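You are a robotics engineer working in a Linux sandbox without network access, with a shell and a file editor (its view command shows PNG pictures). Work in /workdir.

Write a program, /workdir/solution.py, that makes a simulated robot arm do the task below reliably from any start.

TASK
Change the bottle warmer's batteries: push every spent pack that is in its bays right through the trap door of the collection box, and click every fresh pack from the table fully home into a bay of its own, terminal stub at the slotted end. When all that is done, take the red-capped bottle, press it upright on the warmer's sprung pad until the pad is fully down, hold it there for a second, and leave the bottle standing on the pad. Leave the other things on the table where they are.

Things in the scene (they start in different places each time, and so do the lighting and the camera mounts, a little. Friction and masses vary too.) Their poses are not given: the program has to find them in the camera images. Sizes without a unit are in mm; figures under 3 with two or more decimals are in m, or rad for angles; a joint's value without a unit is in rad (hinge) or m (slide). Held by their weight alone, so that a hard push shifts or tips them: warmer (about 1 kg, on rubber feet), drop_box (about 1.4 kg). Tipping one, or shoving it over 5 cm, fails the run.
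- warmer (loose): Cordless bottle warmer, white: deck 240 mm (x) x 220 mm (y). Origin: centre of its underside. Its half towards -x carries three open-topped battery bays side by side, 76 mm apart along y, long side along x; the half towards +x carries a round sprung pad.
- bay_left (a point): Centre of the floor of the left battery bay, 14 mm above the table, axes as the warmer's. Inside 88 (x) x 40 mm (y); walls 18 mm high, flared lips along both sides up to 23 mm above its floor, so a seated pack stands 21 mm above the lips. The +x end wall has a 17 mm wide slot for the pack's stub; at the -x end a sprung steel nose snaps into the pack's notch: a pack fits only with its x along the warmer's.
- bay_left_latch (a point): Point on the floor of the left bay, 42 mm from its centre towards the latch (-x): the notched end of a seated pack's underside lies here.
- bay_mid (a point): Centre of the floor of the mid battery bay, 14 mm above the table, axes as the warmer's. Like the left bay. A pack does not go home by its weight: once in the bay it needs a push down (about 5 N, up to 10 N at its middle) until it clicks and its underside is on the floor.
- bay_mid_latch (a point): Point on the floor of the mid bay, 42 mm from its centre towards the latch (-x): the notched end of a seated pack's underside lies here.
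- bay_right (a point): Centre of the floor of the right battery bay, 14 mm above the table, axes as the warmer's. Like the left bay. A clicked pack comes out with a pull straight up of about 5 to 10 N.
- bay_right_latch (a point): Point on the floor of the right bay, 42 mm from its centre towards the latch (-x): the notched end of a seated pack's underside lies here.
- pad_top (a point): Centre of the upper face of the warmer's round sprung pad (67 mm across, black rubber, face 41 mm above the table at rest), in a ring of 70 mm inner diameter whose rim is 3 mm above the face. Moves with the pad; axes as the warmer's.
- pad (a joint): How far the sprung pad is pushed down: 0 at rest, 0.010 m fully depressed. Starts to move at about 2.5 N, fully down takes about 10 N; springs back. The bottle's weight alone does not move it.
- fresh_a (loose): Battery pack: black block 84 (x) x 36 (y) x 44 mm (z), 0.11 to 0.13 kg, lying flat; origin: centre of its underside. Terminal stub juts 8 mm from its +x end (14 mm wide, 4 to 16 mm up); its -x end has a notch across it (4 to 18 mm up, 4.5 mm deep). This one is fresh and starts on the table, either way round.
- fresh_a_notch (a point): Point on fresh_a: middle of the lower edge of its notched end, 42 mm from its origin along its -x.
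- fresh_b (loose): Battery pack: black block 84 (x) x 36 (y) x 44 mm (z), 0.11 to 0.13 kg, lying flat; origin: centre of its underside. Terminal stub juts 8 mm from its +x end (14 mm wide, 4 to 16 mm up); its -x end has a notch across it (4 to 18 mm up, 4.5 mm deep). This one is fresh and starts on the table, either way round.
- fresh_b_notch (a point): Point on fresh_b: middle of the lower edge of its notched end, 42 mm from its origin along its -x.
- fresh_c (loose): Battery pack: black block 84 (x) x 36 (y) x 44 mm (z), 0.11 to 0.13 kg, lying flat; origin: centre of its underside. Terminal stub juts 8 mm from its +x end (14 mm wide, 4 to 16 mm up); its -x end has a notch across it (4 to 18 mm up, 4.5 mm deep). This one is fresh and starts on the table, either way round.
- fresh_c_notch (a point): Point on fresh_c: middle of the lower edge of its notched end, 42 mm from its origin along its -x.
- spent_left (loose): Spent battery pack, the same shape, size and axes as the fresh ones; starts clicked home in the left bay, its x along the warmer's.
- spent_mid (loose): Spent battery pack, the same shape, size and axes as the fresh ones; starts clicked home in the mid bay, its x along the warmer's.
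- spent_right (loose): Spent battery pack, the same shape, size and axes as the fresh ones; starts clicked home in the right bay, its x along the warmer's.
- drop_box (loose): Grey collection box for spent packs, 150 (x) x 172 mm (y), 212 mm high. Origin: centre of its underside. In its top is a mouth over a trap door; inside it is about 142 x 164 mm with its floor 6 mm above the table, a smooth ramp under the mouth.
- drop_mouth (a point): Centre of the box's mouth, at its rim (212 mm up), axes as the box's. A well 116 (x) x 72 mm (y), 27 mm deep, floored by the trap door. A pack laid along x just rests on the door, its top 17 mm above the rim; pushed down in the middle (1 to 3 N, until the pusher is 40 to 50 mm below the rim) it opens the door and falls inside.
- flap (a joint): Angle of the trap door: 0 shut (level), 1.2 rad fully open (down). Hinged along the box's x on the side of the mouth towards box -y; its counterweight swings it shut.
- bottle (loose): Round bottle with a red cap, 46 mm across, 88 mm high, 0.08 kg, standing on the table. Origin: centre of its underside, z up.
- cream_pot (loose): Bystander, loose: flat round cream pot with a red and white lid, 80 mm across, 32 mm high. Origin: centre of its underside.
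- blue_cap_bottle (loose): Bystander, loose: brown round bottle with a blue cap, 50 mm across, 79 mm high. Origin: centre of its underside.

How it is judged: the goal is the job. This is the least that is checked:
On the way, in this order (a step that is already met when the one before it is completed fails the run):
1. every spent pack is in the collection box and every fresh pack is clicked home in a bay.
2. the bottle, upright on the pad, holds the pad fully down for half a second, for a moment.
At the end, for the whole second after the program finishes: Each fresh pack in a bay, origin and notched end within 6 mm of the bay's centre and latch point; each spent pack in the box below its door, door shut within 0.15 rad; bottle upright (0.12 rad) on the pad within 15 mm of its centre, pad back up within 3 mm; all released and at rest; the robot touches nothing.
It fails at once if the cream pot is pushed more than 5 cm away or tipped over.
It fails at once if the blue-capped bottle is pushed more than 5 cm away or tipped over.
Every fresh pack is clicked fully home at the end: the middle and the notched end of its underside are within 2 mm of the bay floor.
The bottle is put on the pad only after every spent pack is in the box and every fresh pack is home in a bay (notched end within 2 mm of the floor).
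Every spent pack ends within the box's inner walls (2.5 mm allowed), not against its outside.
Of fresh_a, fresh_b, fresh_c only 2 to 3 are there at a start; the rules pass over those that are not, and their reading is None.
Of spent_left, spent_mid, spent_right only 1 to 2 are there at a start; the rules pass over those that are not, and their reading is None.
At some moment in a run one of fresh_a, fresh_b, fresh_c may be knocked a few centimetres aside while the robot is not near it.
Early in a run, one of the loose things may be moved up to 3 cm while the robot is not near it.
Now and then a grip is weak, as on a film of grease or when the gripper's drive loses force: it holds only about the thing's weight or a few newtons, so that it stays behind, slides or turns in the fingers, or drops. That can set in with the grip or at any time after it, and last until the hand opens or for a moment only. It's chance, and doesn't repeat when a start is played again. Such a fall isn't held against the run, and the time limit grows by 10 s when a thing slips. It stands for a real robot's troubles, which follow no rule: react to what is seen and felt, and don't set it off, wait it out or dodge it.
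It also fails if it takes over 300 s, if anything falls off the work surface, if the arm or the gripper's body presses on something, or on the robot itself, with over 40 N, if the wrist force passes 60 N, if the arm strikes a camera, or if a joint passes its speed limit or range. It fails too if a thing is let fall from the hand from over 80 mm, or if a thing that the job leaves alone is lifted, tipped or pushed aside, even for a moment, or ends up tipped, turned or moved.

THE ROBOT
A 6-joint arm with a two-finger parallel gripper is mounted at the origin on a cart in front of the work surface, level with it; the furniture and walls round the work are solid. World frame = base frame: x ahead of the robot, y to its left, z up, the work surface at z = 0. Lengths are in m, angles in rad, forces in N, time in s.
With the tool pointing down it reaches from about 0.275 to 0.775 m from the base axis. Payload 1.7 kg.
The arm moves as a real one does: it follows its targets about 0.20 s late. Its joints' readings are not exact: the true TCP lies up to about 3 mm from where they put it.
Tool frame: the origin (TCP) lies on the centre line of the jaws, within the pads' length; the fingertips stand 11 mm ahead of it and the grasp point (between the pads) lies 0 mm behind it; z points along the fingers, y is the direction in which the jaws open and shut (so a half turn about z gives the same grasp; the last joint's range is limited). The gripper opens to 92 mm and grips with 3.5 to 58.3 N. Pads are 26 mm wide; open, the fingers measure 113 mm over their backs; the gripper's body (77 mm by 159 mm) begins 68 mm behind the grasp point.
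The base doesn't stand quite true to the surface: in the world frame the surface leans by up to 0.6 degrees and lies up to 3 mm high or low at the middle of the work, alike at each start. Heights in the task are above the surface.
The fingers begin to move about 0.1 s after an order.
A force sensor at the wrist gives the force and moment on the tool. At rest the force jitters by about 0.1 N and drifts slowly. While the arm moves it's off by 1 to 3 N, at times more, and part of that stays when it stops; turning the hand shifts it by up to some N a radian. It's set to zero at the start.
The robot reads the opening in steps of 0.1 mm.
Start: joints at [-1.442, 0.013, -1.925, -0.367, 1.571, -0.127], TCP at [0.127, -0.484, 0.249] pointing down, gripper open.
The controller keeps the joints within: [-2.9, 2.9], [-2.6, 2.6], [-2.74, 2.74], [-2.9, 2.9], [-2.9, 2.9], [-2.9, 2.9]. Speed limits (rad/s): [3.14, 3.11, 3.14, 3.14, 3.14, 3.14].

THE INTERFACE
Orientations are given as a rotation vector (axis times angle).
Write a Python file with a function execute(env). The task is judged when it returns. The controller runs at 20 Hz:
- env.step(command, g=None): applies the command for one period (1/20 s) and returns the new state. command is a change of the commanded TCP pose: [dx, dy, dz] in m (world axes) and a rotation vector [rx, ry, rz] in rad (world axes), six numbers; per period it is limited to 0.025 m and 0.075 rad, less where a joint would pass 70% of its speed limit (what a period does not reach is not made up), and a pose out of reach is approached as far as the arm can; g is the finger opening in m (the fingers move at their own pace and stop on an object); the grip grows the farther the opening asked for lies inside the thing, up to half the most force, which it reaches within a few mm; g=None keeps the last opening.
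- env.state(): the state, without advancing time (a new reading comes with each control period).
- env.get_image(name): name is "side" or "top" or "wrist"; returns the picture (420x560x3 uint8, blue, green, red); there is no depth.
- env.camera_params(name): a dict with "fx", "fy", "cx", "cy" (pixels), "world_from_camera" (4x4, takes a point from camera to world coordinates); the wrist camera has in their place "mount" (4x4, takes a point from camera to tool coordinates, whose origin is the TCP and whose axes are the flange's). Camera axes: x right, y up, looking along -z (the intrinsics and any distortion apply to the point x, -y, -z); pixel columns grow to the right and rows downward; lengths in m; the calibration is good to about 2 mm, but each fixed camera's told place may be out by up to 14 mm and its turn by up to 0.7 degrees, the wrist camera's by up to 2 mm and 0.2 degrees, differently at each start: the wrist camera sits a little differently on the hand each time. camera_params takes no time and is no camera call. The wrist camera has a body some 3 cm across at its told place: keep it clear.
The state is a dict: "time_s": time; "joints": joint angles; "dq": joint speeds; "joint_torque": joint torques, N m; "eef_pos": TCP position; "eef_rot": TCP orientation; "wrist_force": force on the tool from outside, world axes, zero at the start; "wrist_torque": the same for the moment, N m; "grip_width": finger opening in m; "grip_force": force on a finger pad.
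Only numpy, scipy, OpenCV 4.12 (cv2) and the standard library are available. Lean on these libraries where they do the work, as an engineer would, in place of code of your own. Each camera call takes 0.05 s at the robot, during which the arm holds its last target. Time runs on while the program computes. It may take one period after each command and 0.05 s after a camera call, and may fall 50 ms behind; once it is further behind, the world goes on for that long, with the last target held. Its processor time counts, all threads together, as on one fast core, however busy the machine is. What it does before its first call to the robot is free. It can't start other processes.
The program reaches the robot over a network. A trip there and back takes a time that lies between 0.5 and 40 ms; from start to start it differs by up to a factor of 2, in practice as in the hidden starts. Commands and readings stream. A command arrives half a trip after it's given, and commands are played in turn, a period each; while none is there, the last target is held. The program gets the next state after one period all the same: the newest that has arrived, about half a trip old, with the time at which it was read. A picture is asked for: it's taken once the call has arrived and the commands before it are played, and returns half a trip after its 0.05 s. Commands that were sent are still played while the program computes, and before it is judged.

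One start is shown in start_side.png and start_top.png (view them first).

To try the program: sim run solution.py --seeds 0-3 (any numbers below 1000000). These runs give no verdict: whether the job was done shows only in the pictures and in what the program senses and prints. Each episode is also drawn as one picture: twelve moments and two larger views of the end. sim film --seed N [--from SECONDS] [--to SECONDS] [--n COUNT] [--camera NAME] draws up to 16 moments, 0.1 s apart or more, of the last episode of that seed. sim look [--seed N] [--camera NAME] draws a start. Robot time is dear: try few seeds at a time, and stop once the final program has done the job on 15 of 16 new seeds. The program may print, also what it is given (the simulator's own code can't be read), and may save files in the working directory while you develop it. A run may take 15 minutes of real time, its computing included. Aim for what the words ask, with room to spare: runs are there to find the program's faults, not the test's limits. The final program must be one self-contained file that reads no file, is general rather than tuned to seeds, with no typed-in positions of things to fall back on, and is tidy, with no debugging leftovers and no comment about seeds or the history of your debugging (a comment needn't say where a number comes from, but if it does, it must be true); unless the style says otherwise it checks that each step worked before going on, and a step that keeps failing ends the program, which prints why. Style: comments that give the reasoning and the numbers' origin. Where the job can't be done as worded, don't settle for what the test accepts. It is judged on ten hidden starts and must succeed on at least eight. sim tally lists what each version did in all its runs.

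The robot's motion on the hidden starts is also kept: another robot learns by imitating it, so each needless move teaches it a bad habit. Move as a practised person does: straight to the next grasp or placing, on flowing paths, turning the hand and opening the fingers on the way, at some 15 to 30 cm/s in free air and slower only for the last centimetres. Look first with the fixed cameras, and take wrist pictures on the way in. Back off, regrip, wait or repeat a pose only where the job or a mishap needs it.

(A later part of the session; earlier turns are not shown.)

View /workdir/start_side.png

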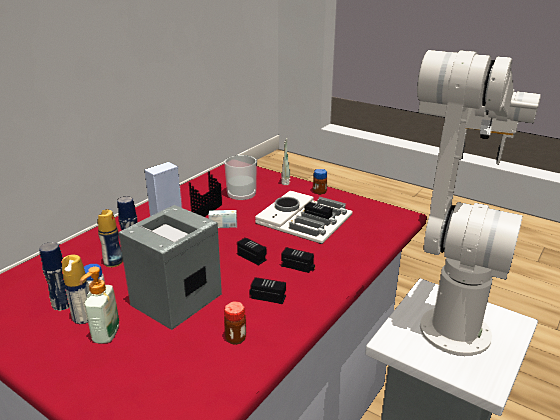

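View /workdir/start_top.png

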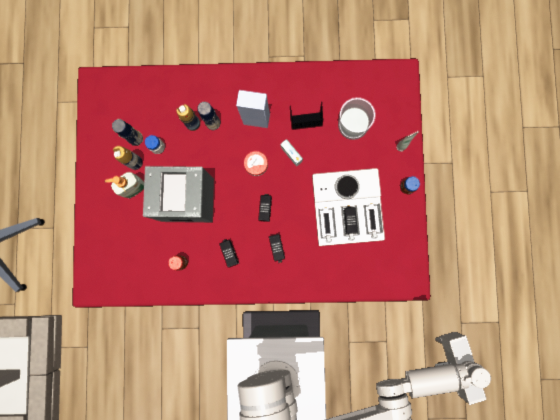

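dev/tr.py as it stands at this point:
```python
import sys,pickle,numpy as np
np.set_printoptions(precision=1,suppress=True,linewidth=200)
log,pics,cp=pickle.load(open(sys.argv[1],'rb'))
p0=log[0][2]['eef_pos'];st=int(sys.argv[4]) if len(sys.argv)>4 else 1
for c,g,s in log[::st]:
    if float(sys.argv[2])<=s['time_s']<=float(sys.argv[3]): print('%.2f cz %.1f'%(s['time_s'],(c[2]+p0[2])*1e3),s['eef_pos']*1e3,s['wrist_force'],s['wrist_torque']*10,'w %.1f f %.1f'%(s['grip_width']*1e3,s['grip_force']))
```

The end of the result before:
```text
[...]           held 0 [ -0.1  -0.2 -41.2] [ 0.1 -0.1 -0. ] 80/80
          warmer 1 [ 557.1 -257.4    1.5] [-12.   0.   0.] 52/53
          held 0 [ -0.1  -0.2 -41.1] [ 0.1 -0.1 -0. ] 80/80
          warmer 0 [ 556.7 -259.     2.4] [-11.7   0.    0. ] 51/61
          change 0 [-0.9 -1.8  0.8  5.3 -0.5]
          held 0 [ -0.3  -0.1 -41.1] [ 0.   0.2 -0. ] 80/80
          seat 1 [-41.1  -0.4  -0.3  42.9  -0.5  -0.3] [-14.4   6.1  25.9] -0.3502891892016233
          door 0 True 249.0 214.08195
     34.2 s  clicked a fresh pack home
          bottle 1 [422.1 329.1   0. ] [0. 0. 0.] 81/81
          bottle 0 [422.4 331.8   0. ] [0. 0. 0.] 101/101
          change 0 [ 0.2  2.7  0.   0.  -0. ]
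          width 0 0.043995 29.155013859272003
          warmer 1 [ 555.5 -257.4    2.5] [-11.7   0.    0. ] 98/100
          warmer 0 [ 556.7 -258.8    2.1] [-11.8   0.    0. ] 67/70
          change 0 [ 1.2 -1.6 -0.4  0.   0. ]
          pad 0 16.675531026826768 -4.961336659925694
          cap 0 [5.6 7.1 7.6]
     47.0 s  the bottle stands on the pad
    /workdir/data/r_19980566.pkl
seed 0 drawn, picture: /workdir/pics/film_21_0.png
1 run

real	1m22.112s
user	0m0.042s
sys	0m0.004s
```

View /workdir/pics/film_21_0.png

```bash
cd /workdir/dev; f=../data/r_19980566.pkl; python3 tr.py $f 4.0 5.3 2; echo; python3 tr.py $f 10.6 12.1;echo; python3 tr.py $f 14 15.2 2;echo;  python3 tr.py $f 31.8 34.3 2; echo; python3 tr.py $f 41.3 46 3
```

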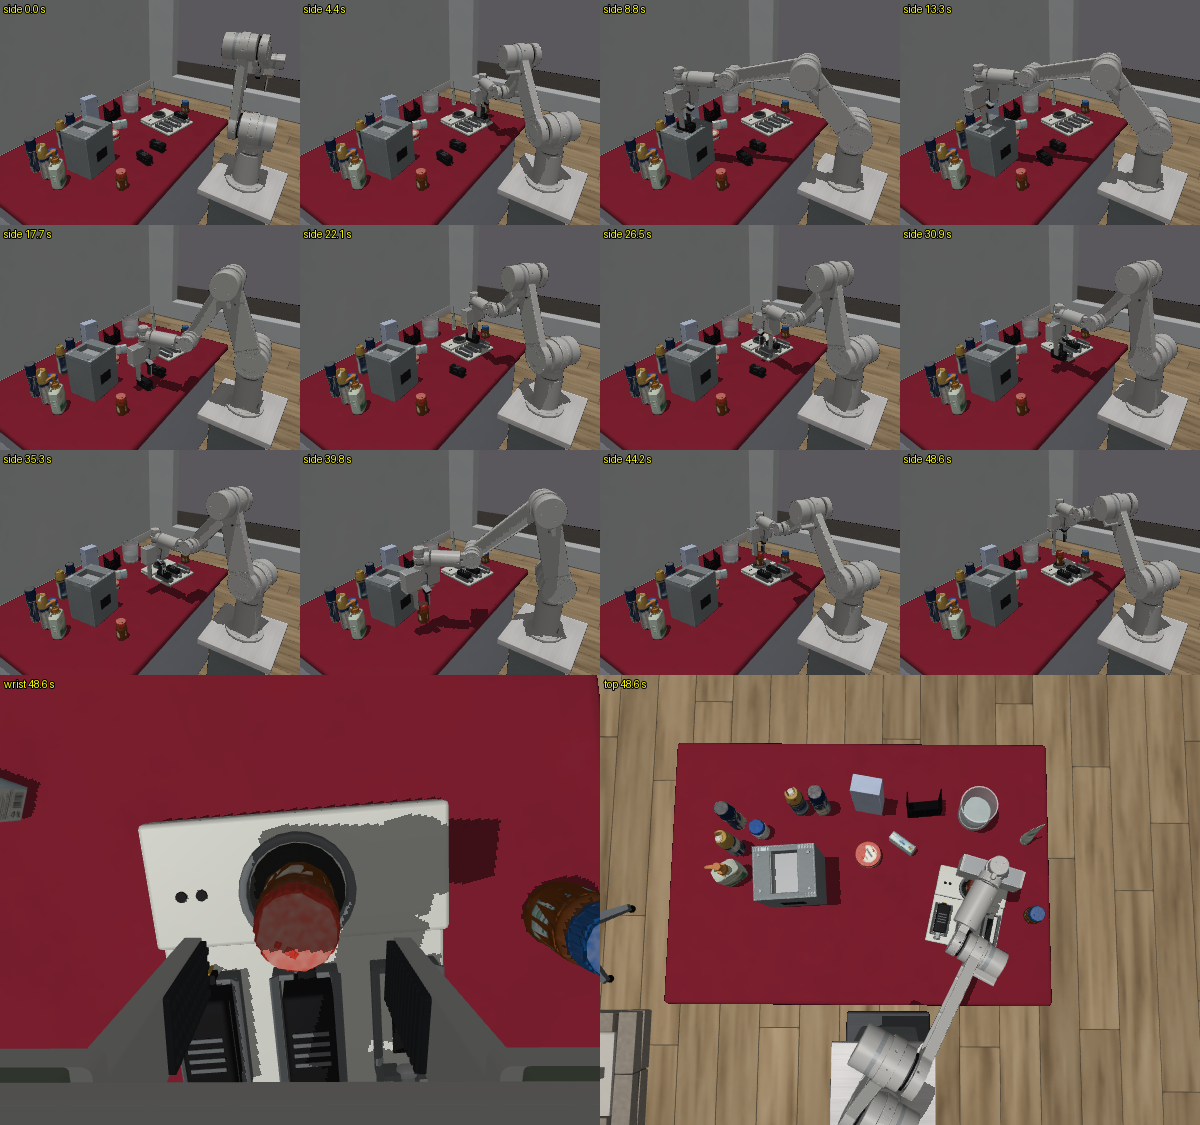

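```text
4.05 cz 56.5 [ 498.2 -325.5   56.8] [-2.7  0.3  3.3] [1.1 2.7 0. ] w 35.8 f 29.1
4.15 cz 58.5 [ 498.2 -325.4   56.8] [-3.   0.6  3.6] [1.2 2.7 0. ] w 35.8 f 29.1
4.25 cz 62.0 [ 498.2 -325.4   56.8] [-2.7  0.5  3.6] [1.2 2.6 0. ] w 35.8 f 29.1
4.35 cz 67.8 [ 497.7 -325.    56.9] [-1.1 -1.3  0.2] [-1.2 -1.1  0.1] w 35.8 f 29.1
4.45 cz 77.8 [ 496.6 -324.1   58.8] [ 0.3  0.1 -8.6] [-0.4 -5.6 -0.1] w 35.8 f 29.1
4.55 cz 91.6 [ 496.  -323.9   64.8] [-1.5  1.  -4.1] [ 0.6  1.9 -0.5] w 35.8 f 29.1
4.65 cz 105.5 [ 496.  -323.9   75.3] [-1.4 -0.5 -2.5] [0.  1.6 0. ] w 35.8 f 29.1
4.75 cz 116.7 [ 496.5 -324.    89.5] [-2.4 -2.6 -0.2] [-0.8  0.6  0.1] w 35.8 f 29.1
4.85 cz 126.0 [ 499.1 -318.4  104.1] [-1.5 -2.7 -1.8] [-1.1  0.6  0.1] w 35.8 f 29.1
4.95 cz 134.7 [ 504.  -303.8  116.7] [-1.  -1.1 -0.8] [-0.9  0.5  0.1] w 35.8 f 29.1
5.05 cz 143.5 [ 509.3 -282.2  126.3] [-1.8 -1.7 -1.9] [-0.5  0.5  0.1] w 35.8 f 29.1
5.15 cz 152.3 [ 515.3 -257.8  135.2] [-4.8 -1.9 -3.8] [-0.2  0.5  0.2] w 35.8 f 29.1
5.25 cz 161.1 [ 521.8 -232.5  144.1] [-1.5 -3.7 -0.2] [-0.2  0.4  0.1] w 35.8 f 29.1

10.60 cz 221.9 [644.  295.3 238.9] [-1.2 -1.3  0.6] [-0.2  0.6  0.3] w 0.4 f 0.0
10.65 cz 218.9 [644.1 295.4 235.9] [-1.4 -1.3  2.9] [0.3 1.  0.1] w 0.4 f 0.8
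10.70 cz 215.9 [644.3 295.4 232.7] [-1.   0.5  4.9] [3.4 0.9 0.1] w 0.4 f 2.0
10.75 cz 212.9 [644.5 295.8 229.8] [-2.5  3.   8.3] [9.  1.5 0.1] w 0.4 f 4.4
10.80 cz 209.9 [644.8 296.6 227.5] [-4.1  3.9  8.8] [10.8  3.2  0.1] w 0.4 f 5.0
10.85 cz 206.9 [644.9 296.7 224.8] [-2.1  2.6  4.9] [8.4 0.2 0.3] w 0.4 f 3.3
10.90 cz 203.9 [644.5 296.6 221.1] [-0.6  1.8  3.4] [ 6.3 -0.1  0.3] w 0.4 f 2.3
10.95 cz 200.9 [644.1 296.3 217.1] [-0.7  1.6  2.5] [6.3 0.2 0.2] w 0.4 f 2.0
11.00 cz 197.9 [643.7 296.  212.8] [-1.1  1.5  1.1] [ 5.3 -0.1  0.1] w 0.4 f 1.6
11.05 cz 194.9 [643.4 295.8 208.8] [-0.1  2.2  1.3] [5.4 0.1 0.1] w 0.4 f 1.5
11.10 cz 191.9 [643.3 295.7 205.1] [-1.7  1.   0.5] [5.6 0.4 0.1] w 0.4 f 1.5
11.15 cz 188.9 [643.2 295.7 201.8] [-2.6  2.1  0.1] [5.7 0.7 0.2] w 0.4 f 1.4
11.20 cz 185.9 [643.3 295.7 198.7] [-3.   2.8 -0.1] [5.8 0.9 0.1] w 0.4 f 1.4
11.25 cz 182.9 [643.4 295.7 195.9] [-1.9  2.8  1. ] [6.6 1.1 0.1] w 0.4 f 1.7
11.30 cz 180.0 [643.5 295.6 193.1] [-2.6  1.6  1.2] [6.3 1.  0.2] w 0.4 f 1.7
11.35 cz 177.2 [643.5 295.7 190.2] [-2.5  1.8  0.9] [6.  1.1 0.1] w 0.4 f 1.5
11.40 cz 174.9 [643.5 295.7 187.2] [-1.9  1.7  0.3] [6.1 1.  0.2] w 0.4 f 1.6
11.45 cz 173.1 [643.7 295.6 184.6] [-3.7  0.1  8.2] [ 6.7  4.2 -0.1] w 0.4 f 13.6
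11.50 cz 171.9 [644.7 295.9 183.8] [-7.2 -3.7 14. ] [ 2.1 11.2 -0.3] w 0.4 f 23.6
11.55 cz 181.4 [645.6 296.3 183.7] [-7.1 -3.1 17.2] [ 3.4 11.1 -0. ] w 0.4 f 24.8
11.60 cz 181.6 [646.3 296.5 183.4] [-7.9 -3.7 20.6] [ 3.4 12.   0. ] w 0.4 f 29.0
11.65 cz 182.3 [646.5 296.6 183.4] [-8.  -3.5 20.4] [ 3.5 12.7  0.1] w 0.4 f 29.0
11.70 cz 184.1 [646.5 296.6 183.4] [ 0.5 -0.1 11.6] [ 9.5 -2.9 -0.3] w 0.4 f 27.9
11.75 cz 187.3 [646.3 296.5 183.4] [2.3 0.1 7.3] [10.6 -6.4  0.2] w 0.4 f 28.2
11.80 cz 192.1 [645.9 296.4 183.5] [1.7 0.4 6.1] [10.2 -6.6  0.7] w 0.4 f 29.0
11.85 cz 198.3 [645.5 296.2 183.5] [ 1.3 -0.1  5. ] [10.2 -6.5  0.6] w 0.4 f 29.5
11.90 cz 205.6 [645.  296.  183.6] [2.1 0.1 2.8] [10.4 -6.7  0.4] w 0.4 f 29.8
11.95 cz 213.4 [643.9 295.6 183.9] [ 1.9 -0.6 -2.5] [ 8.4 -4.3  0.1] w 0.4 f 25.2
12.00 cz 221.3 [642.7 295.2 186. ] [-1.   0.3 -2.6] [ 4.8 -0.3  0.1] w 0.4 f 3.4
12.05 cz 227.3 [642.5 294.8 191.2] [-1.7 -0.9 -2.3] [-0.5  0.4  0.1] w 0.4 f 0.0
12.10 cz 231.8 [642.9 294.9 199. ] [-1.6 -1.  -1.3] [-0.3  0.4  0.2] w 0.4 f 0.0

14.00 cz 180.0 [643.9 295.  193.4] [-2.2 -0.3  1.3] [-0.1  0.5  0.1] w 0.4 f 0.0
14.10 cz 174.9 [644.1 295.1 187.7] [-2.3 -0.6  2.5] [-0.6  0.7  0.1] w 0.4 f 0.6
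14.20 cz 171.9 [644. 295. 182.] [-1.6 -0.7  1.4] [-0.4  0.4  0.2] w 0.4 f 0.5
14.30 cz 171.0 [643.8 295.  176.7] [-1.5 -0.4  1.2] [-0.1  0.4  0.2] w 0.4 f 0.5
14.40 cz 170.9 [643.7 294.9 173.4] [-1.4 -1.4  0.7] [-0.1  0.4  0.3] w 0.4 f 0.5
14.50 cz 170.9 [643.8 295.  172.1] [-1.8 -0.5  1.2] [0.1 0.8 0.2] w 0.4 f 0.5
14.60 cz 170.9 [643.9 295.  171.9] [-2.  -0.4  1.2] [0.2 1.2 0.1] w 0.4 f 0.5
14.70 cz 171.8 [643.9 295.  171.9] [-1.9 -0.9  1.3] [0.1 1.  0.1] w 0.4 f 0.5
14.80 cz 176.7 [643.9 295.  171.8] [-2.  -1.   1.1] [0.  0.7 0.1] w 0.4 f 0.5
14.90 cz 187.8 [643.8 295.  171.7] [-1.9 -0.8  1.1] [ 0.5 -0.2  0.2] w 0.4 f 0.5
15.00 cz 202.9 [642.3 294.4 172.4] [-2.2 -0.9 -0.7] [0.9 0.4 0.2] w 0.4 f 0.4
15.10 cz 218.8 [642.6 294.6 183.3] [-2.5  0.9  1.4] [0.6 0.8 0.1] w 0.4 f 0.5
15.20 cz 233.5 [643.7 294.9 199.7] [-1.4 -1.3 -0.3] [-0.2  0.4  0.1] w 0.4 f 0.0

31.80 cz 91.2 [ 527.2 -172.5   98.1] [-0.9 -0.5 -1.2] [-0.3  0.3  0.2] w 35.8 f 29.1
31.90 cz 90.7 [ 526.9 -173.    94.3] [-1.8 -0.4 -1.7] [-0.   0.3  0.1] w 35.8 f 29.1
32.00 cz 89.8 [ 526.6 -173.2   92.9] [-1.5 -0.4 -1.1] [-0.   0.4  0.1] w 35.8 f 29.1
32.10 cz 87.2 [ 526.3 -173.6   92.1] [-1.6 -0.4 -1. ] [-0.   0.4  0.1] w 35.8 f 29.1
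32.20 cz 83.1 [ 526.1 -174.2   90.9] [-1.4 -0.5 -0.9] [-0.1  0.4  0.1] w 35.8 f 29.1
32.30 cz 79.3 [ 525.8 -174.8   88.2] [-0.9 -0.7 -1.2] [-0.1  0.4  0.1] w 35.8 f 29.1
32.40 cz 76.6 [ 525.4 -174.9   84.2] [-1.6 -0.1 -0.7] [-0.1  0.3  0.1] w 35.8 f 29.1
32.50 cz 74.7 [ 525.1 -174.9   80.3] [-1.3  0.6 -0.5] [-0.1  0.3  0. ] w 35.8 f 29.1
32.60 cz 72.9 [ 525.  -174.9   77.5] [-1.7 -0.9 -0.6] [-0.1  0.4  0.1] w 35.8 f 29.1
32.70 cz 71.1 [ 525.2 -175.    75.5] [-1.2 -0.4 -0.6] [-0.1  0.4  0. ] w 35.8 f 29.1
32.80 cz 69.3 [ 525.2 -175.1   73.8] [-1.5 -0.6 -0.8] [-0.   0.4  0. ] w 35.8 f 29.1
32.90 cz 67.5 [ 525.9 -175.3   72.8] [ 0.5 -0.7  3.3] [ 0.  -2.2 -0.1] w 35.8 f 29.1
33.00 cz 65.7 [ 526.2 -175.5   71.4] [ 1.2 -0.3  3.3] [ 1.2 -5.4 -0.3] w 35.8 f 29.1
33.10 cz 63.9 [ 526.1 -175.4   69.3] [ 2.2 -0.3  1.4] [-0.9 -7.4 -0.1] w 35.8 f 29.1
33.20 cz 62.1 [ 525.6 -175.2   66.8] [ 3.1 -1.1 -0.2] [-1.9 -8.5  0.1] w 35.8 f 29.1
33.30 cz 60.3 [ 525.3 -175.1   64.7] [ 2.9 -1.  -0.6] [-2.  -8.9 -0. ] w 35.8 f 29.1
33.40 cz 58.5 [ 525.1 -175.    62.7] [ 1.7 -1.1 -1.3] [-2.1 -7.5  0.1] w 35.8 f 29.1
33.50 cz 56.7 [ 524.6 -174.7   60.3] [-0.4 -0.1 -1.5] [-0.6 -2.5  0.1] w 35.8 f 29.1
33.60 cz 55.1 [ 524.2 -174.6   58.2] [-1.  -0.6 -1.2] [-0.   0.4  0.1] w 35.8 f 29.1
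33.70 cz 54.0 [ 524.9 -174.9   57.3] [-2.9  0.5  6.8] [1.1 2.5 0.1] w 35.8 f 29.2
33.80 cz 53.5 [ 525.7 -175.3   57.2] [-4.6  1.  14.7] [3.9 7.6 0.1] w 35.8 f 29.2
33.98 cz 57.1 [ 526.1 -175.4   57.1] [-14.8   5.9  26.2] [13.8 26.7 -1.1] w 35.8 f 29.2
34.08 cz 57.1 [ 526.2 -175.5   57.2] [-11.5   5.   19.4] [11.7 20.7 -1.5] w 35.8 f 29.2
34.17 cz 57.1 [ 525.2 -175.1   56.1] [-2.  -0.8 -0.2] [0.1 0.4 0.1] w 46.6 f 0.0

41.38 cz 172.3 [ 569.2 -108.5  173.6] [ 0.1 -0.6 -0.9] [0.  0.4 0.1] w 44.0 f 29.1
41.53 cz 173.0 [ 582.6 -148.3  174.4] [-1.3 -1.8  0.5] [0.  0.4 0.1] w 44.0 f 29.1
41.68 cz 172.6 [ 596.  -188.1  175.3] [-1.6 -2.1 -2.1] [-0.   0.3  0.1] w 44.0 f 29.1
41.83 cz 164.8 [ 609.1 -226.5  175.6] [-3.5 -2.3 -1.3] [-0.4  0.3  0.1] w 44.0 f 29.1
42.11 cz 154.8 [ 619.7 -262.9  166.4] [-1.8 -0.3  0.3] [-0.1  0.2  0.1] w 44.0 f 29.1
42.34 cz 152.2 [ 620.5 -269.8  156.2] [-1.  -0.9 -0.8] [-0.2  0.3  0.1] w 44.0 f 29.1
42.49 cz 151.6 [ 620.9 -271.1  154.8] [-1.5 -0.6 -0.3] [-0.1  0.3  0. ] w 44.0 f 29.1
42.64 cz 147.6 [ 620.5 -271.2  153.5] [-1.3 -0.7 -0.5] [0.  0.4 0.2] w 44.0 f 29.1
42.79 cz 140.6 [ 620.9 -271.9  150.5] [-1.1 -0.8 -0.5] [-0.1  0.4  0.1] w 44.0 f 29.1
42.94 cz 133.1 [ 620.9 -272.3  144. ] [-1.8  0.2 -1.2] [-0.1  0.4  0.1] w 44.0 f 29.1
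43.09 cz 126.3 [ 620.8 -272.3  136.5] [-1.2 -0.3 -0.2] [-0.1  0.4  0.1] w 44.0 f 29.1
43.24 cz 121.9 [ 620.8 -272.3  129.6] [-1.9 -0.2 -0.2] [0.  0.3 0.1] w 44.0 f 29.1
43.39 cz 119.1 [ 621.3 -272.6  125.4] [-1.9  1.8  3.3] [4.7 2.  0.2] w 44.0 f 29.2
43.54 cz 116.4 [ 621.5 -272.7  122.4] [-2.6  2.1  5.7] [5.7 2.9 0.1] w 44.0 f 29.2
43.69 cz 113.7 [ 621.8 -272.8  120. ] [-2.6  2.6  8. ] [7.4 3.8 0.2] w 44.0 f 29.2
43.84 cz 116.0 [ 622.6 -273.2  118.8] [-4.7  5.4 15.2] [14.7  6.6  0.3] w 44.0 f 29.2
43.99 cz 116.1 [ 623.2 -273.4  118.9] [-4.9  5.5 15. ] [16.2  7.4  0.5] w 44.0 f 29.1
44.14 cz 115.9 [ 623.3 -273.5  119. ] [-4.6  5.7 13.7] [14.9  7.2  0.4] w 44.0 f 29.1
44.29 cz 115.7 [ 623.3 -273.5  119. ] [-4.5  5.5 13.6] [14.9  7.3  0.4] w 44.0 f 29.1
44.44 cz 115.5 [ 623.4 -273.5  119. ] [-4.7  6.  14. ] [15.6  7.4  0.4] w 44.0 f 29.1
44.59 cz 115.3 [ 623.4 -273.5  119. ] [-4.4  6.  15.2] [16.2  7.6  0.4] w 44.0 f 29.1
44.74 cz 115.2 [ 623.4 -273.5  118.9] [-5.1  6.1 15.4] [16.6  7.8  0.5] w 44.0 f 29.2
44.89 cz 115.1 [ 623.4 -273.5  118.9] [-5.1  6.1 16.2] [16.7  7.9  0.6] w 44.0 f 29.2
45.04 cz 115.4 [ 623.5 -273.5  118.9] [-4.9  6.2 16.2] [16.8  8.   0.5] w 44.0 f 29.2
45.19 cz 118.4 [ 623.5 -273.5  118.9] [-5.   5.9 16.3] [16.8  8.   0.5] w 44.0 f 29.2
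45.34 cz 124.6 [ 623.3 -273.5  118.9] [-5.1  5.7 17.6] [14.7  8.4  0.4] w 44.0 f 29.2
45.49 cz 128.4 [ 621.6 -272.7  119.8] [-3.   0.5  7.4] [3.6 3.5 0. ] w 44.0 f 29.2
45.64 cz 128.9 [ 620.8 -272.4  123.5] [-1.4  0.7  4.8] [0.8 0.4 0.2] w 44.0 f 29.2
45.79 cz 128.9 [ 620.3 -272.2  125.4] [-0.8 -0.8  3.9] [-1.2 -1.3  0.2] w 44.0 f 29.2
45.94 cz 128.9 [ 620.3 -272.2  127.1] [-1.3 -0.4 -0.3] [-0.1  0.3  0.1] w 45.9 f 0.0
```

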